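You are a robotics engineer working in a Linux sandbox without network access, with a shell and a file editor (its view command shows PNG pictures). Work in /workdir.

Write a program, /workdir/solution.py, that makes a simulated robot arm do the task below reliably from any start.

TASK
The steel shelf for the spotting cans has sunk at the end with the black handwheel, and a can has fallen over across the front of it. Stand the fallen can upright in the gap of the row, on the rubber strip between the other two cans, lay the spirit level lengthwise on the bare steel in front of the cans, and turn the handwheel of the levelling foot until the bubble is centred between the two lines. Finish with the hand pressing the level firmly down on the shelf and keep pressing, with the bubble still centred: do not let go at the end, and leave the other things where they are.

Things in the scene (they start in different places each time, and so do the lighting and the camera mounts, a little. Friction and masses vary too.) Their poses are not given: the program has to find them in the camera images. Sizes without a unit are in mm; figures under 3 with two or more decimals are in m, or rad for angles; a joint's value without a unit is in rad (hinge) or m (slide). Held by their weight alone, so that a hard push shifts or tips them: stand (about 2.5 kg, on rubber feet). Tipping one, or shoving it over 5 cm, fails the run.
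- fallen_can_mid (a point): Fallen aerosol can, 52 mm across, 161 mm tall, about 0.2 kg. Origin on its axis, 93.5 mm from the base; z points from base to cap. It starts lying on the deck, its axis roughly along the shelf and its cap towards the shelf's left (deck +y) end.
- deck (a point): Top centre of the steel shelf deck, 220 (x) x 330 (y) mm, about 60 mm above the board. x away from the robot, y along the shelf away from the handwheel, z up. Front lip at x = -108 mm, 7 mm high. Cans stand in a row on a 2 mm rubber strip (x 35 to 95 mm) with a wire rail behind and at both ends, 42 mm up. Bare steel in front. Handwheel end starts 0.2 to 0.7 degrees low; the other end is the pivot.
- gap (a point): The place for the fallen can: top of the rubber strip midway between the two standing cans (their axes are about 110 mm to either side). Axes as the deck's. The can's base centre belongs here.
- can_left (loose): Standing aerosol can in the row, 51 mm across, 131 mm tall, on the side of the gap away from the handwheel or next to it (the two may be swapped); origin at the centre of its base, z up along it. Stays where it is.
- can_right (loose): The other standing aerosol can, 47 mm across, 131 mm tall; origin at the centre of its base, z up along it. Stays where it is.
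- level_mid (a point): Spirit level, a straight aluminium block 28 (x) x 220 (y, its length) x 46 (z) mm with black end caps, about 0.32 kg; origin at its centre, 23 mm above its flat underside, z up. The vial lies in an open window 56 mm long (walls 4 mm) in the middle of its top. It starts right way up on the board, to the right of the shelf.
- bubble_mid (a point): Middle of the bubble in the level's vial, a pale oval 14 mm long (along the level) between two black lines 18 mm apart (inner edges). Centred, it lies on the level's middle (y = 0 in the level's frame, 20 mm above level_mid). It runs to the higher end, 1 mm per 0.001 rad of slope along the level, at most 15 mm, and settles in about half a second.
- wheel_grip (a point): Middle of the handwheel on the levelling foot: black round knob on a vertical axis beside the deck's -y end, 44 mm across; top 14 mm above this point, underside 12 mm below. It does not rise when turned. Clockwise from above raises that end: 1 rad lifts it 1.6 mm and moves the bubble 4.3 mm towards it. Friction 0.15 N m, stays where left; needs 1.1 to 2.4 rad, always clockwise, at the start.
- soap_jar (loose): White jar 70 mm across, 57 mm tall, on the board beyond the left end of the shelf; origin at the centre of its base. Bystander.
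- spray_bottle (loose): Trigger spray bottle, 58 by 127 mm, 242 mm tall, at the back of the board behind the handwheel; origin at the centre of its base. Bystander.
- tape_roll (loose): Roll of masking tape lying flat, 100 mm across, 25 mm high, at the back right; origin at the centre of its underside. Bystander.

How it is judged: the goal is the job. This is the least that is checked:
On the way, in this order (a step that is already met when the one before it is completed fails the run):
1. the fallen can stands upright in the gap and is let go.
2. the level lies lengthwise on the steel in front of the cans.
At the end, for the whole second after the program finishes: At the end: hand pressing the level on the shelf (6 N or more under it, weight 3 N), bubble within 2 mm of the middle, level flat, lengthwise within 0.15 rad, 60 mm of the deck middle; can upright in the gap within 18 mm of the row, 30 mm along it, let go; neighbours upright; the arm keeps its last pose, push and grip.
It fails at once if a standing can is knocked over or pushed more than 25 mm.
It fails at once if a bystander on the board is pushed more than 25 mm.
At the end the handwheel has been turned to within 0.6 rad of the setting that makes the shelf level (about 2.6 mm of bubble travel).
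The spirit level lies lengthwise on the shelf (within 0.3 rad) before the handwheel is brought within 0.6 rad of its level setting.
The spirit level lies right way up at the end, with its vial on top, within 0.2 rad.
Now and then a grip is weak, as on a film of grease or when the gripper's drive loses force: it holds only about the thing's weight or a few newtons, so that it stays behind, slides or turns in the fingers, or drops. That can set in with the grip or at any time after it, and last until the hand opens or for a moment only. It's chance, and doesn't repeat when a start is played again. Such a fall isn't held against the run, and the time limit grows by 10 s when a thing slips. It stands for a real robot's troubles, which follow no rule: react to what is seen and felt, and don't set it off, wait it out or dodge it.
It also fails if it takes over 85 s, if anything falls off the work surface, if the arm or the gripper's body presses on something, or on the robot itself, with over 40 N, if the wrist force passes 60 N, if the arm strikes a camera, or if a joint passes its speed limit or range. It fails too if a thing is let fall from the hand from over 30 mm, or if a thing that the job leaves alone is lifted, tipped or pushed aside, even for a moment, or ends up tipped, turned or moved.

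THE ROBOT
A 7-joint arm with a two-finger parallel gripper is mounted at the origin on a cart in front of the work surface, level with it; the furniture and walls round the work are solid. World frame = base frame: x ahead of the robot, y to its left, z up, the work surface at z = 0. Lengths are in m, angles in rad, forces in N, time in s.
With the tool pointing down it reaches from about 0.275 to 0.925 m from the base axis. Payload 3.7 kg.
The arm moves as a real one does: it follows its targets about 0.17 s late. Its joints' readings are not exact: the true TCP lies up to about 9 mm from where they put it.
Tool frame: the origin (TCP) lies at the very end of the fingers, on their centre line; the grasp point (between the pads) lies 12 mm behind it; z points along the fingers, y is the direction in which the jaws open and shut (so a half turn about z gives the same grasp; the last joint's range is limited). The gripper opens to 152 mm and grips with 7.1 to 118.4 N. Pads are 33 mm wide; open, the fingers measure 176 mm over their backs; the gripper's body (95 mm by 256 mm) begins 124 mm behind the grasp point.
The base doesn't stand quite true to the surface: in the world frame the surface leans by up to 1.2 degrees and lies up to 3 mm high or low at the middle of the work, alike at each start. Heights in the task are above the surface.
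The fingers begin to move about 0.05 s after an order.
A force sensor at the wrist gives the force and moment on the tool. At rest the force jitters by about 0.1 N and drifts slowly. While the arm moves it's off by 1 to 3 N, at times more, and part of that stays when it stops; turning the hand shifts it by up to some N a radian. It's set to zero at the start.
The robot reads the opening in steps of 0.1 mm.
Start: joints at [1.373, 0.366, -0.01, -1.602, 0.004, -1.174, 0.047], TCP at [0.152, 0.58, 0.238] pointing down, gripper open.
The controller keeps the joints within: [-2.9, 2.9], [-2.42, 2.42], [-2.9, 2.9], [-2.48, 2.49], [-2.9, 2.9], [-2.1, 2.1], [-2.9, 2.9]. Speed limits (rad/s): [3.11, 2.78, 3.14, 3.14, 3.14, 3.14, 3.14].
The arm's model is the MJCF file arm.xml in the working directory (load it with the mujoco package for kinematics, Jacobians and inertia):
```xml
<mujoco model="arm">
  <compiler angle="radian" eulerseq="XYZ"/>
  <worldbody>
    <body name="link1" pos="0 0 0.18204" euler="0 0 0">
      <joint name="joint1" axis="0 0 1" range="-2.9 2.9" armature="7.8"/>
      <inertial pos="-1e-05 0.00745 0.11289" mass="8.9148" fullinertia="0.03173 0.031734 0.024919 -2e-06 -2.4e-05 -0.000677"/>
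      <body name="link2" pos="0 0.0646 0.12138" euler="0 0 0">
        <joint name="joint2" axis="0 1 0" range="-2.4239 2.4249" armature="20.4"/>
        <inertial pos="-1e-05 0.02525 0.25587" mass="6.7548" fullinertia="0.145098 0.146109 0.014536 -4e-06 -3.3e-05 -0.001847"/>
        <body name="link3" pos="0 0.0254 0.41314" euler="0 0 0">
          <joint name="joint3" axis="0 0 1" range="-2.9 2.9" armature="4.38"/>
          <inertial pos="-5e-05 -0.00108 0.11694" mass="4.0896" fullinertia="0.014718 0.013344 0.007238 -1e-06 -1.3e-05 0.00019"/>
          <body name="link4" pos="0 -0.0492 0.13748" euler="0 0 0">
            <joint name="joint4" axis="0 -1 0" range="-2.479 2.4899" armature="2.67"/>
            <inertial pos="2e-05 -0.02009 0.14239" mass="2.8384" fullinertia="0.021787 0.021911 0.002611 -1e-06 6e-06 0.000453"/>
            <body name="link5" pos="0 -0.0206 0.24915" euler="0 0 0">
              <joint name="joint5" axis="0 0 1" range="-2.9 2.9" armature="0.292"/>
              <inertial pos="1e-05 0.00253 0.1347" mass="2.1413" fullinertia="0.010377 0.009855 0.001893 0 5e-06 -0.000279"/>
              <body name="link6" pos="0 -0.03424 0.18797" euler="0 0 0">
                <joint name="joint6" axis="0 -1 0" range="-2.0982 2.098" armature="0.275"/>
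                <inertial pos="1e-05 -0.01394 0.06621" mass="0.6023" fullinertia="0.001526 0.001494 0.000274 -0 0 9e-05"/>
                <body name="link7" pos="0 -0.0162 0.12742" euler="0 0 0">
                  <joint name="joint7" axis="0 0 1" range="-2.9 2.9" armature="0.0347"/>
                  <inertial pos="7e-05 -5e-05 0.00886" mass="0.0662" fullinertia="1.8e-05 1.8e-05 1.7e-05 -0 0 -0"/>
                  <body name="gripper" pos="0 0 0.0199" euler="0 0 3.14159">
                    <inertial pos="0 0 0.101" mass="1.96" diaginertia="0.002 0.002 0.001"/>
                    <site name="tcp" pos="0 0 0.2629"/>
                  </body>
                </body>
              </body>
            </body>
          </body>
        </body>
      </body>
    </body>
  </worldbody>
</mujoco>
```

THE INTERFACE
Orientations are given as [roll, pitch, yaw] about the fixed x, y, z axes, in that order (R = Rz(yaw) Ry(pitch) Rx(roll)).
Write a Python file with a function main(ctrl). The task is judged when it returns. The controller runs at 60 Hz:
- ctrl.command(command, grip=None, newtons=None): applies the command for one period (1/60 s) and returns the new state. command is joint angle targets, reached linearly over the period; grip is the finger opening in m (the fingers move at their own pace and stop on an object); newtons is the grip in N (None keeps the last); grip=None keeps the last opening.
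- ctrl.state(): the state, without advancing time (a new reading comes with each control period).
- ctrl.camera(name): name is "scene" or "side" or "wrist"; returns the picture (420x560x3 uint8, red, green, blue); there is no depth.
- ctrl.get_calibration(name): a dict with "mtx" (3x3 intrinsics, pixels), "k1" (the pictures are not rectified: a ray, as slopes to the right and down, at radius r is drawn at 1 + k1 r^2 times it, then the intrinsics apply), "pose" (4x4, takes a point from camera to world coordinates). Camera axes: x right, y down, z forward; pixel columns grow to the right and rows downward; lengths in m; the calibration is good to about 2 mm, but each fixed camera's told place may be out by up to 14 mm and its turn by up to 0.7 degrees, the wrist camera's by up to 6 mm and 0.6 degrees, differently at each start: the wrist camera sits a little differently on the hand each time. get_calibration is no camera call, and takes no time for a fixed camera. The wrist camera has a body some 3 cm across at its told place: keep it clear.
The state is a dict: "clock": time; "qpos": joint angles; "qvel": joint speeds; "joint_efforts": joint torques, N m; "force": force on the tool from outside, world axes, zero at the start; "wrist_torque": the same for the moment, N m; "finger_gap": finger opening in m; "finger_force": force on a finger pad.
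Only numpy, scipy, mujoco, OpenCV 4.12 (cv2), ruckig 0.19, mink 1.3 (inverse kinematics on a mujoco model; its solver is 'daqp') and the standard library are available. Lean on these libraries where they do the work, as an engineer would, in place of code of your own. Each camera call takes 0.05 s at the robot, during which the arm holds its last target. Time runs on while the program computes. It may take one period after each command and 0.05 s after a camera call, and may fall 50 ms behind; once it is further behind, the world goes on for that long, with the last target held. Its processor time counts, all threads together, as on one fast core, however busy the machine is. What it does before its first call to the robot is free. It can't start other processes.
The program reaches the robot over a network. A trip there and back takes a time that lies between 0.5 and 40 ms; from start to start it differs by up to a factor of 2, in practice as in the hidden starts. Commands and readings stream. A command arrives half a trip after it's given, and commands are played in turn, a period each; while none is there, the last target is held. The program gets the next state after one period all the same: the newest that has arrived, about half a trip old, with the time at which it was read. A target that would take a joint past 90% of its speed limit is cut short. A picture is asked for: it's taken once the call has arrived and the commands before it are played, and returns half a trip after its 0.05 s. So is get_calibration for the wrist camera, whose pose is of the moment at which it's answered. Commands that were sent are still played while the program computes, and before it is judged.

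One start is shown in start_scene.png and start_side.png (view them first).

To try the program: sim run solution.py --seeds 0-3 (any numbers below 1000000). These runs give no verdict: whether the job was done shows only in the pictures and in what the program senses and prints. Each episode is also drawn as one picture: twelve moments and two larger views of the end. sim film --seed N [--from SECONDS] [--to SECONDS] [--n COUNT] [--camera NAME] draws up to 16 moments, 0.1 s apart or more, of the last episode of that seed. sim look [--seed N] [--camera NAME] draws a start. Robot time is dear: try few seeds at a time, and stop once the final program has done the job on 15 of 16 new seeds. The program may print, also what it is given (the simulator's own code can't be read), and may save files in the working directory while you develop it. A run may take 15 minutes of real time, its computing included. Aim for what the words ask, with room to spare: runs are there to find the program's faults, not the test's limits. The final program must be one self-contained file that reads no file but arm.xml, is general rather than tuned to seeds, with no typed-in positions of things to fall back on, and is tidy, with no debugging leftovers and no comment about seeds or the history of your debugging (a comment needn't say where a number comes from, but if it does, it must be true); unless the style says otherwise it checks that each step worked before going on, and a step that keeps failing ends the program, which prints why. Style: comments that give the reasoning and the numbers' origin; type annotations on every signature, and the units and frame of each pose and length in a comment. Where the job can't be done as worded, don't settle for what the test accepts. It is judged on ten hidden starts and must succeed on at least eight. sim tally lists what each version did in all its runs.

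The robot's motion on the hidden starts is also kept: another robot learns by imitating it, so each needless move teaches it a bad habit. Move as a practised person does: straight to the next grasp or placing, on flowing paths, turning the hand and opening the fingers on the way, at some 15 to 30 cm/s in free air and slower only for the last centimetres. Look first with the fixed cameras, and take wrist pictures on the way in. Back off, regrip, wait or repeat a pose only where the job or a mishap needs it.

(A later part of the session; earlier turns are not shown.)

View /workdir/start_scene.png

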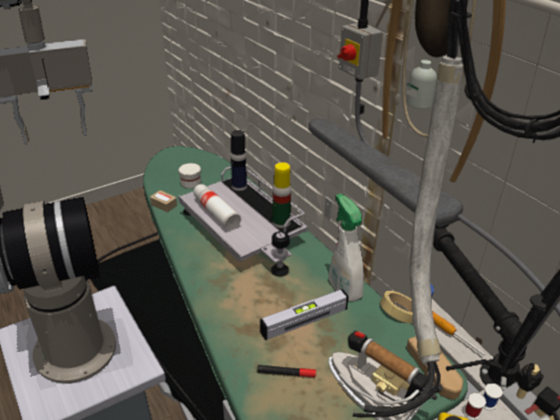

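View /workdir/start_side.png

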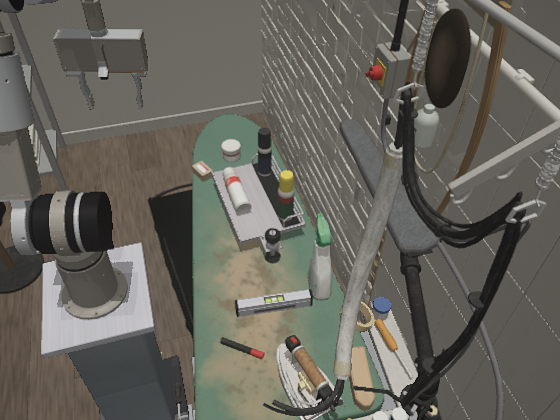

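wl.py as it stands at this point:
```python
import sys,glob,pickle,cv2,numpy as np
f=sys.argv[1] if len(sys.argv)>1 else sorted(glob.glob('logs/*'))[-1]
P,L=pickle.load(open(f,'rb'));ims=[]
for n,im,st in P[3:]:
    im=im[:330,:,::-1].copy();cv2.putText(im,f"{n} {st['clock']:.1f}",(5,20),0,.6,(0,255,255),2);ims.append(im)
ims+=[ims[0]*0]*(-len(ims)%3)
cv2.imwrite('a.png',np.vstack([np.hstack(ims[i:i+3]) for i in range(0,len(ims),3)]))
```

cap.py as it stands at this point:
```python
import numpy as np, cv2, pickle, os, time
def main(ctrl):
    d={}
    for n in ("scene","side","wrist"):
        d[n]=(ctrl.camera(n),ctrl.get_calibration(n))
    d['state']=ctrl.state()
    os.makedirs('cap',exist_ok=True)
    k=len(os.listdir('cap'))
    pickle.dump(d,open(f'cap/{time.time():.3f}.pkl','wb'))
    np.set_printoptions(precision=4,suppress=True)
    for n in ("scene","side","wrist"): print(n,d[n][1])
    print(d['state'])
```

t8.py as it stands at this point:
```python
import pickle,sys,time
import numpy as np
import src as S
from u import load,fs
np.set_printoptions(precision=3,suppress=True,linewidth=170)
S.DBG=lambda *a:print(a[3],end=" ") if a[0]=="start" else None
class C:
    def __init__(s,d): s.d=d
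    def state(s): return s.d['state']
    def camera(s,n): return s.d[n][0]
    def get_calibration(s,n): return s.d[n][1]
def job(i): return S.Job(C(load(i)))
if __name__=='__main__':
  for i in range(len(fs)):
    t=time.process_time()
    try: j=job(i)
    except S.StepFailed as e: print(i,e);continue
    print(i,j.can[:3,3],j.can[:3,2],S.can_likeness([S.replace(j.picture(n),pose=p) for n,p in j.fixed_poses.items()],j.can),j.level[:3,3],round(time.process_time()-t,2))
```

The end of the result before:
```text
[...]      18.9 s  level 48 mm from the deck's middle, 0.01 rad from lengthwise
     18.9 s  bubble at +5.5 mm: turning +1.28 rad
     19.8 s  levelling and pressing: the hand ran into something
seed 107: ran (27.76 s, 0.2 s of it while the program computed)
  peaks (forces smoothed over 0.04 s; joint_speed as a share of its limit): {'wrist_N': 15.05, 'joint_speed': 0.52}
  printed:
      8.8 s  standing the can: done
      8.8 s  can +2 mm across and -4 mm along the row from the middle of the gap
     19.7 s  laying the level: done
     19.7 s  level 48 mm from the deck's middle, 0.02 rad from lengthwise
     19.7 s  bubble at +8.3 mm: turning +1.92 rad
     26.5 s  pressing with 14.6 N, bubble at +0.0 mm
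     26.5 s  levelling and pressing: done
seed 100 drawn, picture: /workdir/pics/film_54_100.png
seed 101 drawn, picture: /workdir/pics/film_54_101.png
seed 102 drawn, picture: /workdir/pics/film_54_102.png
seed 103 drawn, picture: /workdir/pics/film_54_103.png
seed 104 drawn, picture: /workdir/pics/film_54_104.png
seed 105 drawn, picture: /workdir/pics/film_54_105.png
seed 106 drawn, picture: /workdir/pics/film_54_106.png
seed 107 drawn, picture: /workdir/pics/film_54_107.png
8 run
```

```bash
cd /workdir && sim film --seed 106 --from 18.8 --to 19.9 --n 6 --camera wrist; sim film --seed 101 --from 19.3 --to 20.4 --n 6 --camera side; sim film --seed 101 --from 19.3 --to 20.4 --n 6 --camera wrist; ls -t pics | head -4
```

View /workdir/pics/film_54_106.png

```text
picture: /workdir/pics/part_4_106.png
picture: /workdir/pics/part_5_101.png
picture: /workdir/pics/part_6_101.png
part_6_101.png
part_5_101.png
part_4_106.png
film_54_107.png
```

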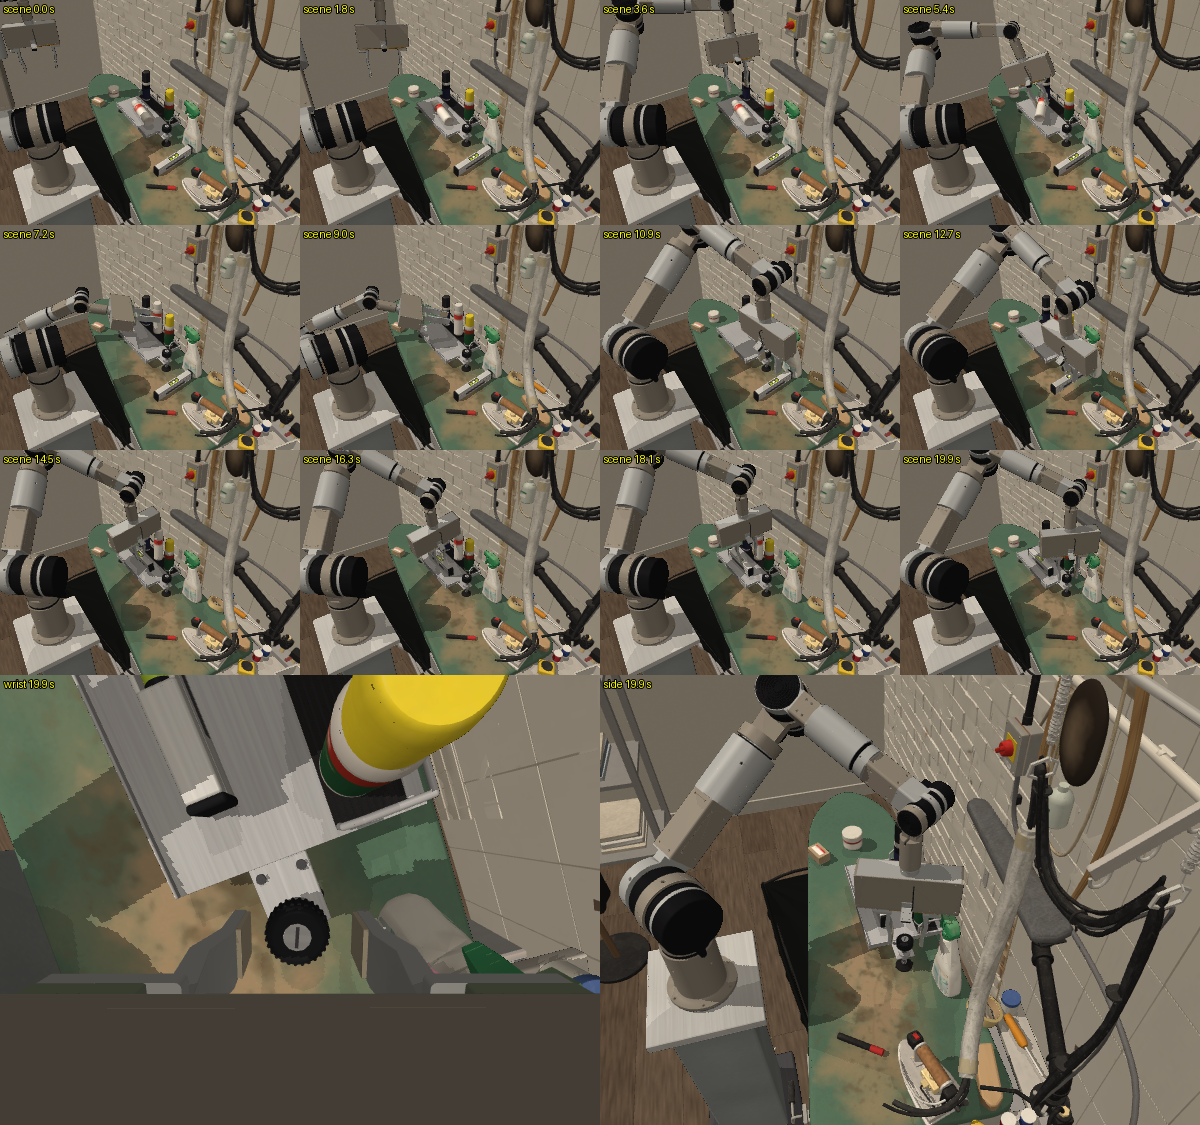

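View /workdir/pics/part_4_106.png

View /workdir/pics/part_5_101.png

View /workdir/pics/part_6_101.png

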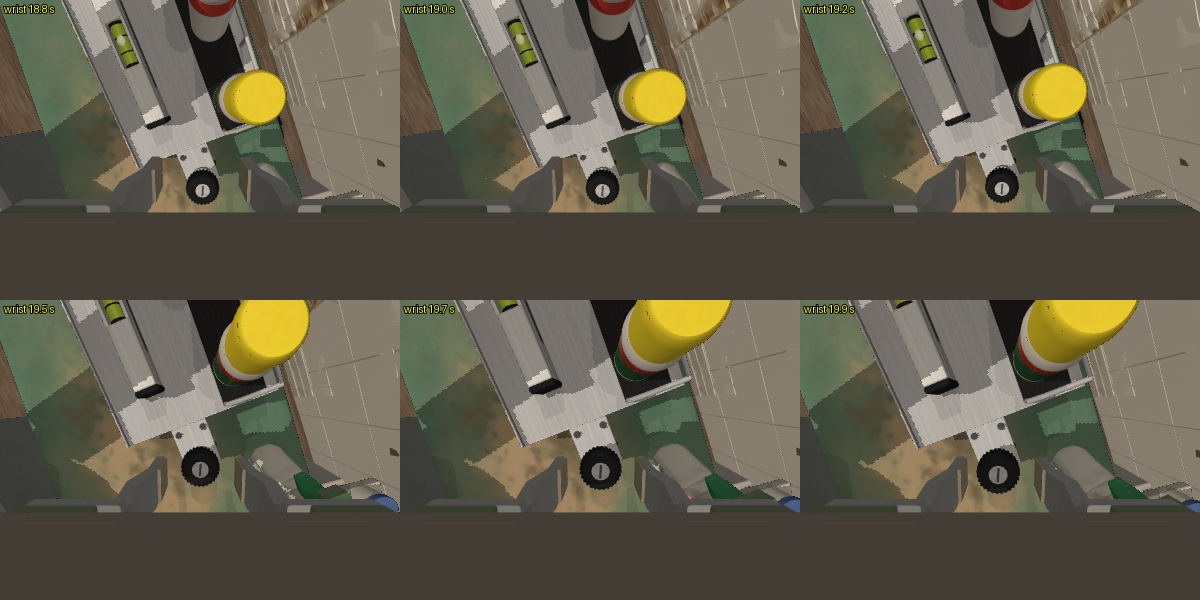

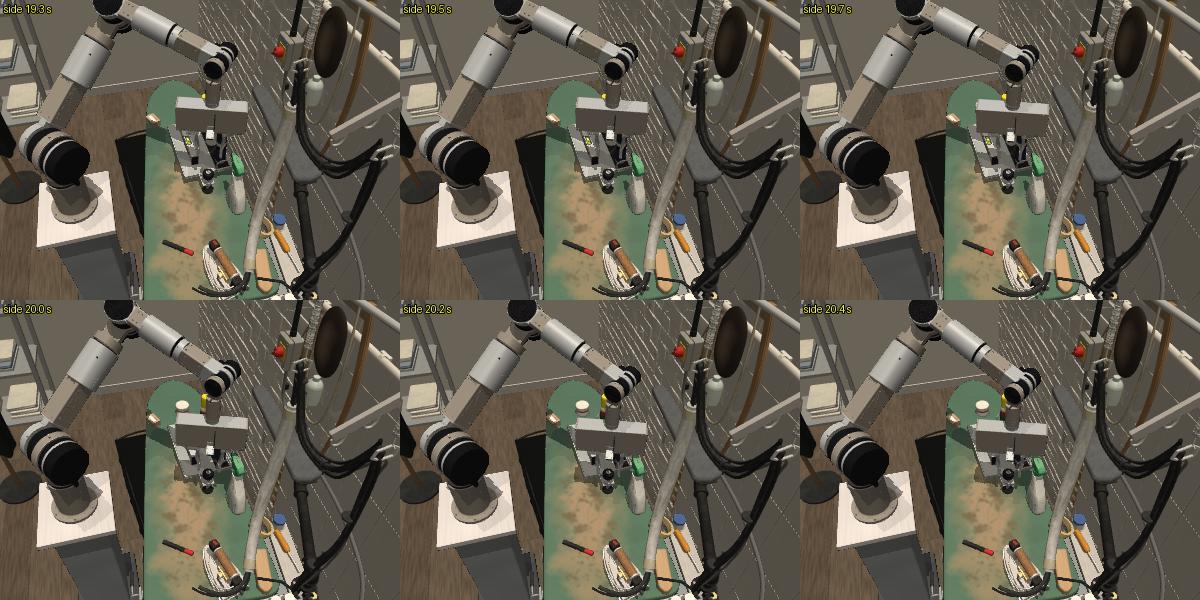

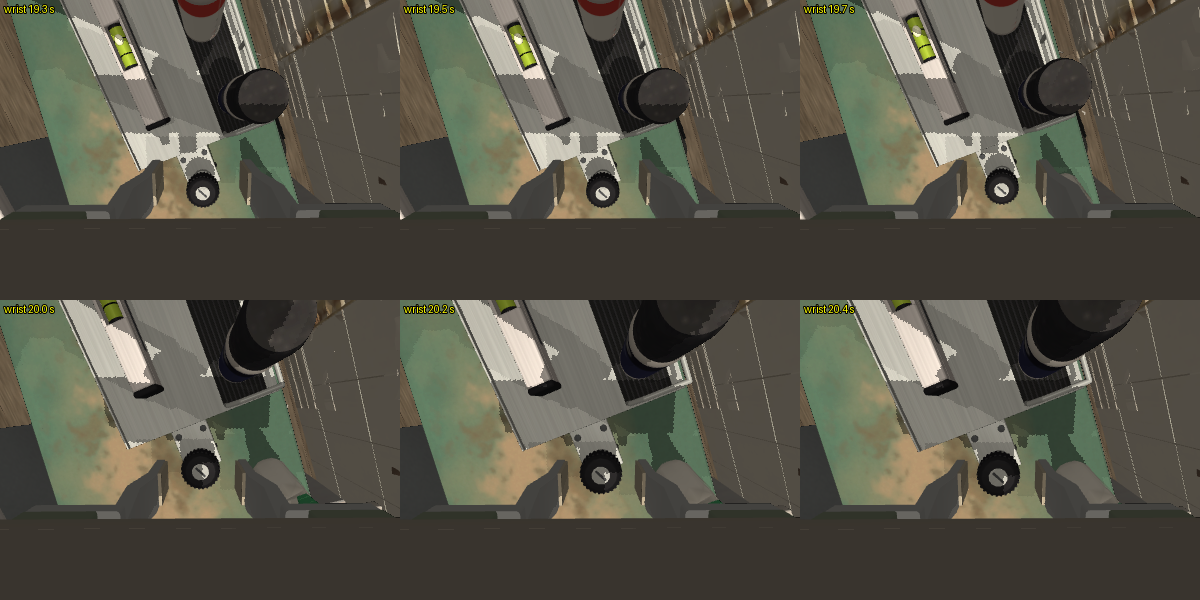

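```bash
cd /workdir && sim run dev.py --seeds 101 | grep -v ' deck \[' | tail -32; f=$(ls -t logs/*|head -1); cat > t12.py <<'E'
import sys,pickle,numpy as np,src as S
from t8 import C
np.set_printoptions(precision=4,suppress=True,linewidth=170)
S.DBG=lambda *a:None
f=sys.argv[1];P,L=pickle.load(open(f,'rb'));K=pickle.load(open(f.replace('logs/','cal/'),'rb'))
d={n:(im,K[n]) for n,im,st in P[:3]};d['state']=P[0][2];j=S.Job(C(d))
def wv(im,st):
    c=K['wrist'];v=S.View(im.astype('f'),c['mtx'],c['k1'],j.mount)
    return S.replace(v,pose=S.inv(j.deck)@j.arm.forward(st['qpos'])@j.mount,hidden=S.hand_mask(v,st['finger_gap']))
j.deck=j.deck@S.fit_deck(wv(*P[3][1:]),np.eye(4),(0.012, 0.012, 0.004, 0.012, 0.012, 0.02))
if __name__=='__main__':
  for q,k,st in L:
    if st['clock']>19 and np.linalg.norm(st['force'])>9:
        T=j.arm.forward(st['qpos']);R=T[:3,:3];print(round(st['clock'],2),(S.inv(j.deck)@T)[:3,3],R.T@st['force'],R.T@st['wrist_torque'],round(st['finger_gap'],3),round(st['finger_force'],1))
        if st['clock']>21.5:break
E
python t12.py $f; python wl.py $f; echo $f
```

View /workdir/a.png

```text
      3.2  . deck world [0.5733 0.1631 0.0661] [ 0.0159 -0.0134  0.0372]
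      3.2  . can [-0.0645 -0.0198  0.026 ] 0.9688 1.0
      3.2  . plan [0.0087 0.     0.0027] [ 0.9664  0.     -0.2571] 0.0114
      4.6  . closed 0.0514 49.9587 [-0.291   0.1092 -0.616 ]
      6.5  . row [-0.0092  0.003  -0.0015] 0.9028
      6.5  . held [ 0.0009  0.     -0.0012] 0.0022 0.9796 True
      7.9  . touch after 0.0114 0.1634
      8.0  . held [0. 0. 0.] 0.002 0.92 True
      8.3  . stood [ 0.0658 -0.0029  0.0938] 0.0073 0.9595 1.0
      8.7 s  standing the can: done
      8.7 s  can +1 mm across and -2 mm along the row from the middle of the gap
     11.1  . level [-0.0984 -0.3803 -0.0295] 0.9318 0.0
     12.4  . closed 0.0278 59.7631 [ 1.7577 -0.9303  3.1717]
     15.0  . held [-0.     -0.0065 -0.004 ] 0.0049 0.9692 True
     16.1  . touch after 0.0114 0.0932
     19.4  . knob [-0.022  -0.2203  0.06  ] 1.0
     19.4 s  laying the level: done
     19.4 s  level 48 mm from the deck's middle, 0.01 rad from lengthwise
     19.4 s  bubble at +9.1 mm: turning +2.12 rad
     20.3 s  levelling and pressing: the hand ran into something
     20.6 s  bubble at +9.1 mm: turning +2.12 rad
     21.3 s  levelling and pressing: the hand ran into something
     21.6 s  bubble at +9.1 mm: turning +2.12 rad
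     22.4 s  levelling and pressing: the hand ran into something
     22.7 s  bubble at +9.1 mm: turning +2.12 rad
     23.4 s  levelling and pressing: the hand ran into something
     23.7 s  bubble at +9.1 mm: turning +2.12 rad
     24.4 s  levelling and pressing: the hand ran into something
    Stopped: levelling and pressing failed 5 times
    logs/1799226036.74.pkl
seed 101 drawn, picture: /workdir/pics/film_55_101.png
1 run
logs/1799226036.74.pkl
Traceback (most recent call last):
  File "/workdir/t12.py", line 6, in <module>
    d={n:(im,K[n]) for n,im,st in P[:3]};d['state']=P[0][2];j=S.Job(C(d))
                                                              ~~~~~^^^^^^
  File "/workdir/src.py", line 897, in __init__
    decks = {name: fit_deck(view, rough, (0.015, 0.02, 0.003, 0.005, 0.005, 0.05)) for name, view in views.items()}
                   ~~~~~~~~^^^^^^^^^^^^^^^^^^^^^^^^^^^^^^^^^^^^^^^^^^^^^^^^^^^^^^^
  File "/workdir/src.py", line 439, in fit_deck
    DBG("deck", deck[:3, 3], Rotation.from_matrix(deck[:3, :3]).as_rotvec(), support)
                             ^^^^^^^^
NameError: name 'Rotation' is not defined
```

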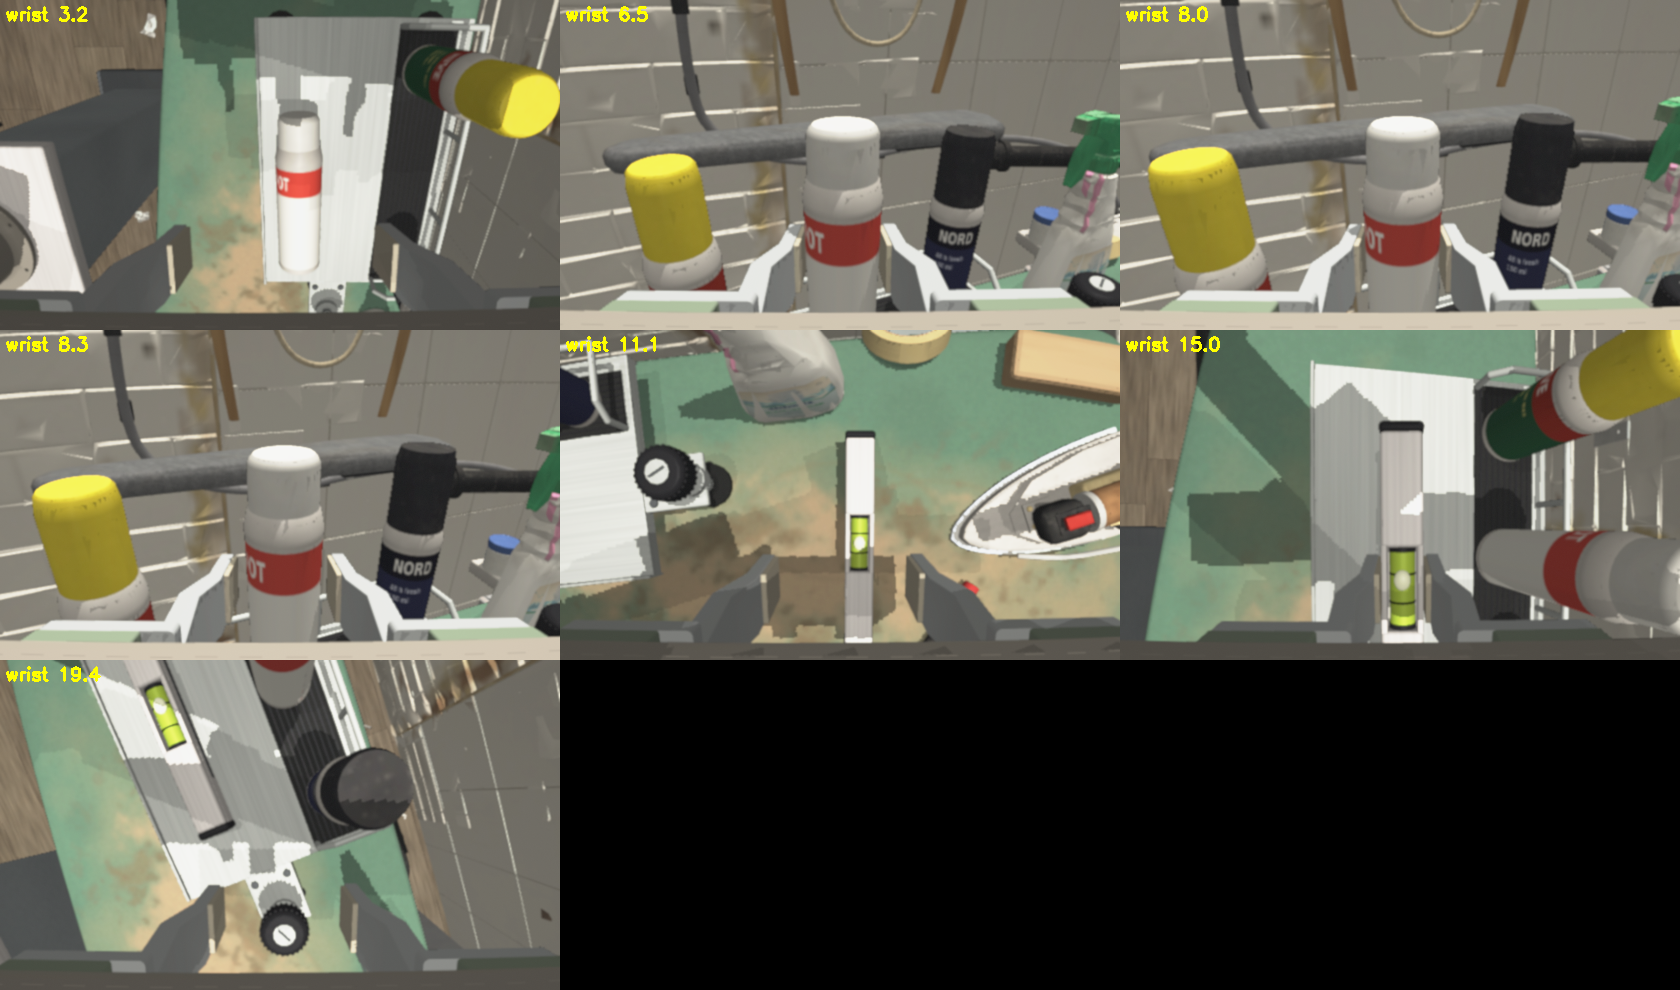

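```bash
cd /workdir && sed -i 's/^import src as S/import src as S\nfrom scipy.spatial.transform import Rotation;S.Rotation=Rotation/' t8.py && python t12.py logs/1799226036.74.pkl
cat > t13.py <<'E'
from t8 import *
import cv2
S.DBG=lambda *a:None
rows=[]
for i in range(len(fs)):
    j=job(i);V=[S.replace(j.picture(n),pose=p) for n,p in j.fixed_poses.items()];t=[]
    for v in V:
        c=v.project(np.array([.11,-.30,.12])).astype(int);o=cv2.resize(v.image[c[1]-55:c[1]+55,c[0]-55:c[0]+55,::-1].astype('u1'),None,fx=2.2,fy=2.2,interpolation=cv2.INTER_CUBIC);t.append(o)
    rows.append(np.hstack(t));print(i,j.deck[:2,3],np.arctan2(j.deck[1,0],j.deck[0,0]).round(2))
rows+=[rows[0]*0]
cv2.imwrite('a.png',np.vstack([np.hstack(rows[k:k+3]) for k in range(0,15,3)]))
E
python t13.py
```

View /workdir/a.png

```text
20.26 [-0.0221 -0.2198  0.0522] [  3.3962  -5.7756 -17.4318] [-1.265   0.3678 -0.2084] 0.072 11.9
20.27 [-0.0217 -0.2201  0.0515] [  3.8928  -3.6451 -36.7141] [-2.6126  0.345  -0.2989] 0.072 18.8
20.29 [-0.0212 -0.2205  0.051 ] [  5.7699  -7.7474 -46.7662] [-2.8472  0.5812 -0.4856] 0.072 24.0
20.31 [-0.0206 -0.2208  0.0506] [  7.3944  -8.4367 -47.9462] [-2.7567  0.7686 -0.5799] 0.072 24.3
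20.32 [-0.0202 -0.2209  0.0504] [  7.2271  -7.9856 -45.8695] [-2.5242  0.7577 -0.5336] 0.072 22.8
20.34 [-0.0198 -0.221   0.0502] [  7.6745  -8.9977 -46.186 ] [-2.5106  0.7914 -0.5425] 0.072 23.5
20.36 [-0.0196 -0.221   0.0501] [  7.5654  -7.8294 -45.5203] [-2.5243  0.8129 -0.5217] 0.072 22.8
20.38 [-0.0195 -0.221   0.0501] [  7.1647  -7.711  -43.999 ] [-2.4625  0.7406 -0.5354] 0.072 22.3
20.39 [-0.0195 -0.221   0.0501] [  7.1976  -9.1882 -43.0006] [-2.2082  0.7802 -0.5276] 0.072 21.5
20.41 [-0.0195 -0.221   0.0501] [  7.3311  -8.9698 -43.7286] [-2.2698  0.7847 -0.5652] 0.072 21.9
20.43 [-0.0195 -0.221   0.0501] [  8.1278  -9.045  -44.5369] [-2.3231  0.8877 -0.6104] 0.073 22.3
20.44 [-0.0195 -0.221   0.0501] [  8.3761  -9.8831 -45.4024] [-2.2724  0.9696 -0.6457] 0.073 22.7
20.46 [-0.0195 -0.221   0.0501] [  8.9565  -9.6163 -45.7079] [-2.3377  1.0246 -0.6744] 0.073 23.0
20.48 [-0.0195 -0.221   0.0501] [  9.2729  -9.8735 -46.3109] [-2.349   1.055  -0.6888] 0.073 23.2
20.49 [-0.0195 -0.221   0.0501] [  9.261  -10.1254 -46.4885] [-2.3137  1.0451 -0.6915] 0.073 23.3
20.51 [-0.0195 -0.221   0.0501] [  9.3224  -9.9345 -46.6643] [-2.3568  1.0833 -0.7014] 0.074 23.4
20.52 [-0.0195 -0.221   0.0501] [  9.4201 -10.1927 -46.7082] [-2.3646  1.0893 -0.7146] 0.074 23.4
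20.54 [-0.0195 -0.221   0.0501] [  9.3784 -10.236  -46.7812] [-2.3425  1.0749 -0.7197] 0.074 23.4
20.56 [-0.0195 -0.221   0.0501] [  9.3939 -10.1074 -46.9827] [-2.387   1.0876 -0.7219] 0.074 23.5
20.57 [-0.0195 -0.221   0.0501] [  9.4329 -10.4209 -47.2705] [-2.3949  1.0825 -0.7204] 0.074 23.7
20.59 [-0.0195 -0.221   0.0501] [  9.6352 -10.3713 -47.4933] [-2.4075  1.0954 -0.7172] 0.074 23.8
20.61 [-0.0195 -0.221   0.0501] [  9.4825 -10.4275 -47.8726] [-2.4315  1.0783 -0.7248] 0.074 23.9
20.62 [-0.0195 -0.221   0.0501] [  9.6423 -10.414  -47.9054] [-2.3912  1.1003 -0.723 ] 0.074 23.9
20.64 [-0.0195 -0.221   0.0501] [  9.6167 -10.3073 -47.6492] [-2.4238  1.1024 -0.7405] 0.074 23.9
20.66 [-0.0196 -0.221   0.0501] [  8.5402  -7.7189 -42.7607] [-2.3731  0.9093 -0.5974] 0.073 21.5
20.68 [-0.0198 -0.2209  0.0502] [  6.8168  -7.9964 -39.2069] [-2.0877  0.7215 -0.5614] 0.073 20.0
20.69 [-0.0202 -0.2207  0.0503] [  5.984   -6.1258 -32.4743] [-1.8574  0.6497 -0.4167] 0.073 16.8
20.71 [-0.0208 -0.2206  0.0506] [  3.9084  -4.2986 -21.8556] [-1.2018  0.3764 -0.296 ] 0.072 11.3
20.73 [-0.0214 -0.2205  0.051 ] [  3.0683  -2.0305 -12.542 ] [-0.7668  0.2815 -0.244 ] 0.072 6.6
21.29 [-0.0201 -0.2204  0.0517] [  4.2761  -4.1168 -30.6095] [-2.1238  0.3454 -0.2572] 0.072 16.5
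21.31 [-0.0197 -0.2206  0.0513] [  5.6826  -4.4106 -41.5537] [-2.8126  0.5045 -0.3262] 0.072 21.0
21.32 [-0.0193 -0.2211  0.0511] [  4.6849  -3.7779 -46.5266] [-3.1969  0.4385 -0.4691] 0.072 23.6
21.34 [-0.019  -0.2213  0.051 ] [  6.7342  -6.2568 -47.6406] [-2.9612  0.6738 -0.5739] 0.072 24.1
21.36 [-0.0189 -0.2213  0.0509] [  6.7773  -7.2365 -48.3965] [-2.9056  0.6649 -0.5192] 0.072 24.3
21.38 [-0.0188 -0.2213  0.0508] [  6.8065  -6.5221 -47.1683] [-2.8902  0.6389 -0.5073] 0.072 23.7
21.39 [-0.0188 -0.2213  0.0508] [  6.3927  -7.0668 -45.9047] [-2.7143  0.638  -0.4978] 0.072 23.0
21.41 [-0.0188 -0.2213  0.0508] [  6.3112  -7.2204 -46.6069] [-2.747   0.6371 -0.505 ] 0.072 23.3
21.43 [-0.0188 -0.2213  0.0508] [  7.0089  -7.3151 -47.134 ] [-2.7261  0.679  -0.4935] 0.072 23.5
21.44 [-0.0188 -0.2213  0.0508] [  7.3482  -8.1142 -47.7591] [-2.6884  0.747  -0.5807] 0.072 23.9
21.46 [-0.0188 -0.2213  0.0508] [  7.963   -8.6556 -48.5565] [-2.6601  0.8503 -0.6263] 0.073 24.3
21.48 [-0.0188 -0.2212  0.0508] [  8.4728  -9.3348 -49.3318] [-2.6343  0.9297 -0.6577] 0.073 24.8
21.49 [-0.0188 -0.2212  0.0509] [  9.2719  -9.6893 -49.9602] [-2.6625  0.9936 -0.6968] 0.073 25.0
21.51 [-0.0188 -0.2212  0.0509] [  9.5595 -10.0909 -50.503 ] [-2.6424  1.0297 -0.7123] 0.073 25.2
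0 [0.546 0.149] -0.14
1 [0.546 0.205] 0.13
2 [0.523 0.132] 0.02
3 [0.535 0.163] -0.12
4 [0.552 0.201] -0.06
5 [0.516 0.169] 0.14
6 [0.553 0.163] -0.04
7 [0.535 0.171] -0.14
8 [0.54  0.199] 0.08
9 [0.551 0.158] 0.09
10 [0.569 0.158] -0.1
11 [0.515 0.165] -0.13
12 [0.523 0.208] -0.08
13 [0.556 0.203] -0.07
```

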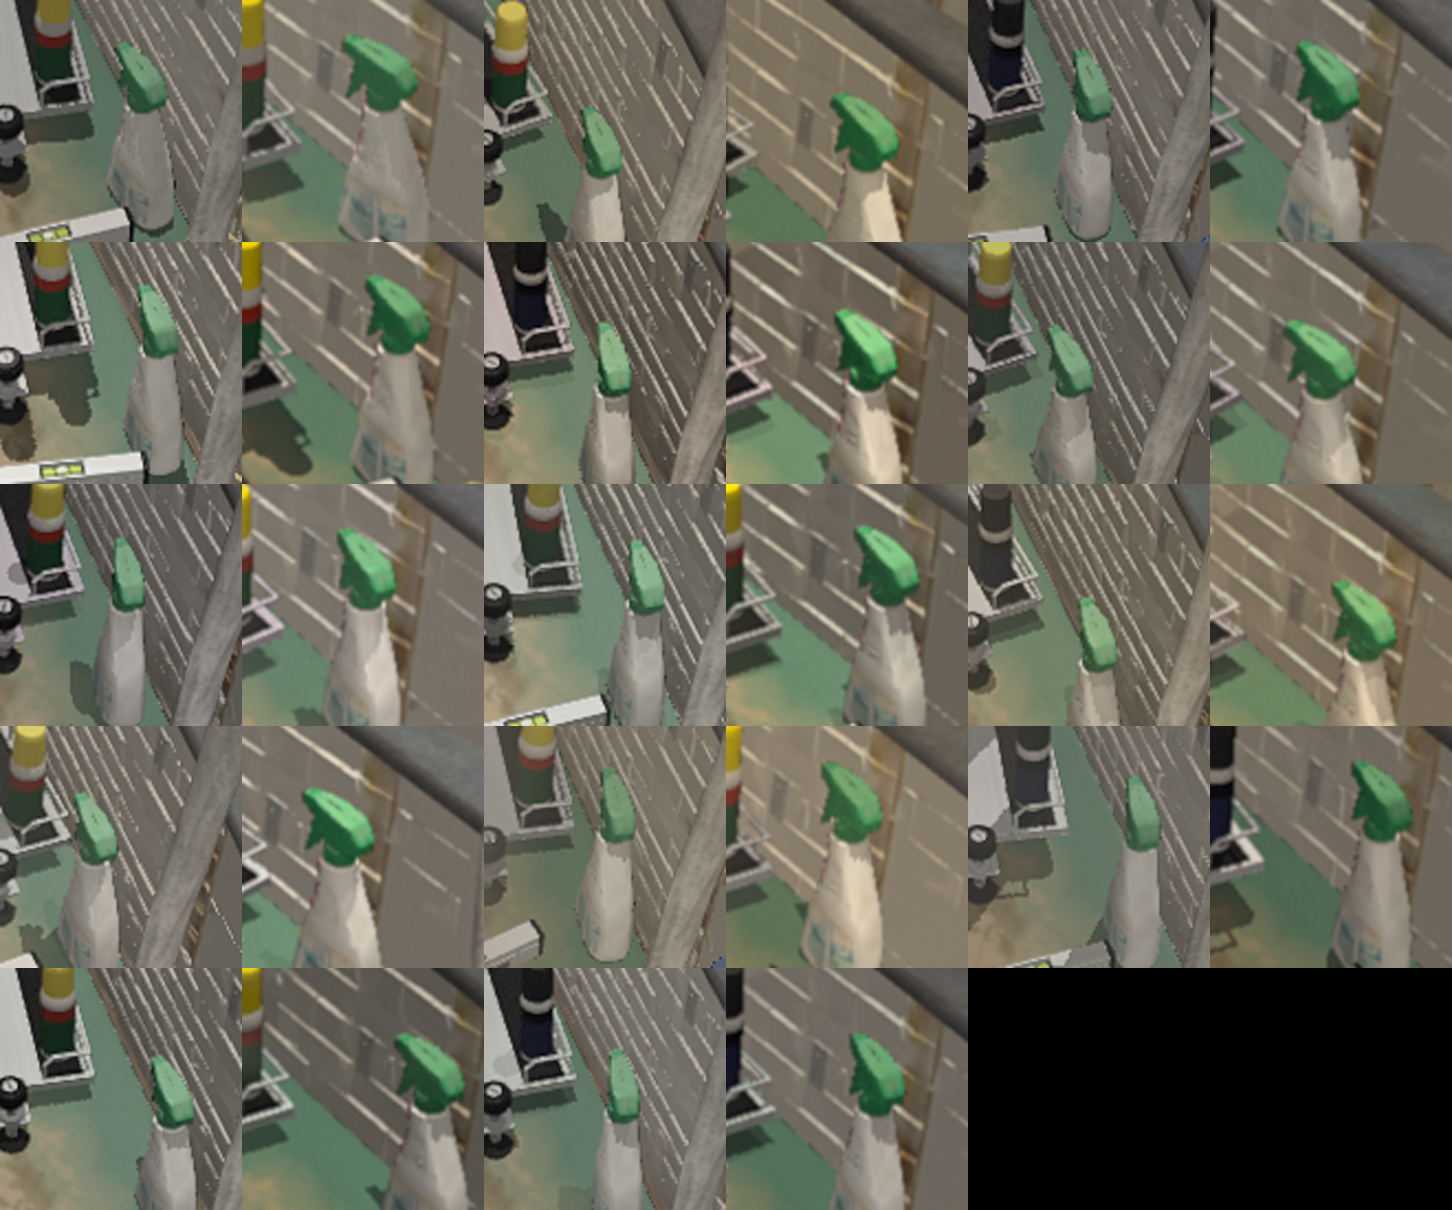

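```bash
cd /workdir && sim run cap.py --seeds 101,106 >/dev/null 2>&1 || (sim run cap.py --seeds 101 >/dev/null; sim run cap.py --seeds 106 > /dev/null); sim run cap.py --seeds 200-215 >/dev/null; ls cap | wc -l; cat > t14.py <<'E'
from t8 import *
import cv2
S.DBG=lambda *a:None
def green(c):
    r,g,b=np.moveaxis(c,-1,0);return (g>1.2*r)&(g>1.15*b)&(g>50)
xs,ys=np.arange(-.05,.22,.002),np.arange(-.15,-.45,-.002);ims=[]
for i in range(len(fs)):
    try: j=job(i)
    except S.StepFailed as e: print(i,e);continue
    V=[S.replace(j.picture(n),pose=p) for n,p in j.fixed_poses.items()]
    out=[];im=np.zeros((len(ys),len(xs),3),'u1')
    for z in (.172,.18,.188,.196):
        G=np.stack(np.broadcast_arrays(xs[None],ys[:,None],z),-1);m=[green(v.sample(v.project(G))) for v in V];mm=m[0]&m[1]
        if z==.18: im[...,0]=m[0]*200;im[...,1]=mm*255;im[...,2]=m[1]*200;Pn=G[mm]
        out.append(mm.sum())
    d=Pn[:,:2]-S.KNOB_TOP[:2]-(0,-.005);r=np.hypot(*d.T);k=r.argmin()
    print(i,j.deck[:2,3],np.arctan2(j.deck[1,0],j.deck[0,0]).round(2),out,'r',r[k].round(3),'phi',np.arctan2(d[k,1],d[k,0]).round(2),'world',S.apply(j.deck,Pn.mean(0))[:2])
    cv2.circle(im,(int((-.0215+.05)/.002),int((.22-.15)/.002)),11,(255,255,255));ims.append(im)
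ims+=[im*0]*(-len(ims)%8)
cv2.imwrite('a.png',cv2.resize(np.vstack([np.hstack(ims[k:k+8]) for k in range(0,len(ims),8)]),None,fx=1.4,fy=1.4))
E
python t14.py
```

View /workdir/a.png

```text
32
0 [0.546 0.149] -0.14 [np.int64(1219), np.int64(1268), np.int64(1272), np.int64(1201)] r 0.134 phi -0.78 world [ 0.627 -0.16 ]
1 [0.546 0.205] 0.13 [np.int64(1001), np.int64(1006), np.int64(962), np.int64(854)] r 0.126 phi -0.82 world [ 0.644 -0.157]
2 [0.523 0.132] 0.02 [np.int64(1152), np.int64(1186), np.int64(1159), np.int64(1088)] r 0.11 phi -0.79 world [ 0.622 -0.161]
3 [0.535 0.163] -0.12 [np.int64(1109), np.int64(1138), np.int64(1115), np.int64(1046)] r 0.152 phi -0.67 world [ 0.64  -0.152]
4 [0.552 0.201] -0.06 [np.int64(912), np.int64(874), np.int64(769), np.int64(622)] r 0.137 phi -0.5 world [ 0.628 -0.151]
5 [0.516 0.169] 0.14 [np.int64(1231), np.int64(1260), np.int64(1268), np.int64(1221)] r 0.095 phi -0.58 world [ 0.608 -0.154]
6 [0.553 0.163] -0.04 [np.int64(1022), np.int64(1050), np.int64(1053), np.int64(970)] r 0.126 phi -0.78 world [ 0.641 -0.146]
7 [0.535 0.171] -0.14 [np.int64(1119), np.int64(1142), np.int64(1093), np.int64(1029)] r 0.162 phi -0.74 world [ 0.627 -0.167]
8 [0.54  0.199] 0.08 [np.int64(886), np.int64(823), np.int64(701), np.int64(542)] r 0.147 phi -0.85 world [ 0.638 -0.181]
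9 [0.551 0.158] 0.09 [np.int64(1015), np.int64(995), np.int64(947), np.int64(827)] r 0.088 phi -0.37 world [ 0.638 -0.142]
10 [0.569 0.158] -0.1 [np.int64(904), np.int64(883), np.int64(797), np.int64(642)] r 0.132 phi -0.21 world [ 0.656 -0.141]
11 [0.515 0.165] -0.13 [np.int64(953), np.int64(869), np.int64(743), np.int64(629)] r 0.172 phi -0.66 world [ 0.632 -0.162]
12 [0.523 0.208] -0.08 [np.int64(1197), np.int64(1205), np.int64(1159), np.int64(1082)] r 0.117 phi -1.35 world [ 0.631 -0.171]
13 [0.556 0.203] -0.07 [np.int64(1056), np.int64(1066), np.int64(1059), np.int64(987)] r 0.152 phi -0.52 world [ 0.629 -0.16 ]
14 [0.558 0.146] 0.03 [np.int64(1117), np.int64(1113), np.int64(1071), np.int64(980)] r 0.082 phi -0.4 world [ 0.619 -0.16 ]
15 [0.564 0.117] -0.01 [np.int64(982), np.int64(955), np.int64(888), np.int64(759)] r 0.079 phi -0.2 world [ 0.624 -0.169]
16 the fallen can or the level is not found
17 [0.579 0.182] 0.03 [np.int64(1307), np.int64(1329), np.int64(1287), np.int64(1188)] r 0.096 phi -0.6 world [ 0.638 -0.157]
18 [0.555 0.193] -0.1 [np.int64(1137), np.int64(1169), np.int64(1200), np.int64(1169)] r 0.148 phi -0.39 world [ 0.643 -0.152]
19 [0.571 0.149] -0.09 [np.int64(1026), np.int64(1044), np.int64(1002), np.int64(940)] r 0.13 phi -0.77 world [ 0.648 -0.169]
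20 [0.548 0.195] -0.09 [np.int64(1149), np.int64(1132), np.int64(1056), np.int64(970)] r 0.124 phi -1.51 world [ 0.633 -0.17 ]
21 [0.564 0.155] -0.06 [np.int64(1057), np.int64(996), np.int64(856), np.int64(696)] r 0.105 phi -0.33 world [ 0.632 -0.161]
22 [0.563 0.152] -0.09 [np.int64(1072), np.int64(1093), np.int64(1089), np.int64(1019)] r 0.11 phi -0.71 world [ 0.628 -0.152]
23 [0.53 0.16] 0.03 [np.int64(1255), np.int64(1275), np.int64(1273), np.int64(1199)] r 0.122 phi -0.46 world [ 0.627 -0.167]
24 [0.584 0.19 ] 0.01 [np.int64(1118), np.int64(1161), np.int64(1161), np.int64(1104)] r 0.114 phi -0.61 world [ 0.66  -0.152]
25 [0.534 0.186] -0.15 [np.int64(1106), np.int64(1089), np.int64(1005), np.int64(896)] r 0.167 phi -0.25 world [ 0.64  -0.146]
26 [0.53  0.153] 0.04 [np.int64(1188), np.int64(1157), np.int64(1076), np.int64(986)] r 0.103 phi -0.8 world [ 0.611 -0.162]
27 [0.547 0.202] 0.04 [np.int64(1005), np.int64(963), np.int64(877), np.int64(719)] r 0.122 phi -0.65 world [ 0.641 -0.148]
28 [0.543 0.136] 0.08 [np.int64(990), np.int64(954), np.int64(879), np.int64(737)] r 0.089 phi -0.47 world [ 0.625 -0.175]
29 [0.543 0.171] -0.04 [np.int64(1135), np.int64(1117), np.int64(1023), np.int64(933)] r 0.133 phi -0.42 world [ 0.626 -0.169]
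30 [0.542 0.224] 0.1 [np.int64(971), np.int64(939), np.int64(850), np.int64(701)] r 0.139 phi -0.71 world [ 0.659 -0.132]
31 [0.521 0.161] 0.13 [np.int64(821), np.int64(750), np.int64(614), np.int64(480)] r 0.117 phi -0.91 world [ 0.642 -0.148]
```

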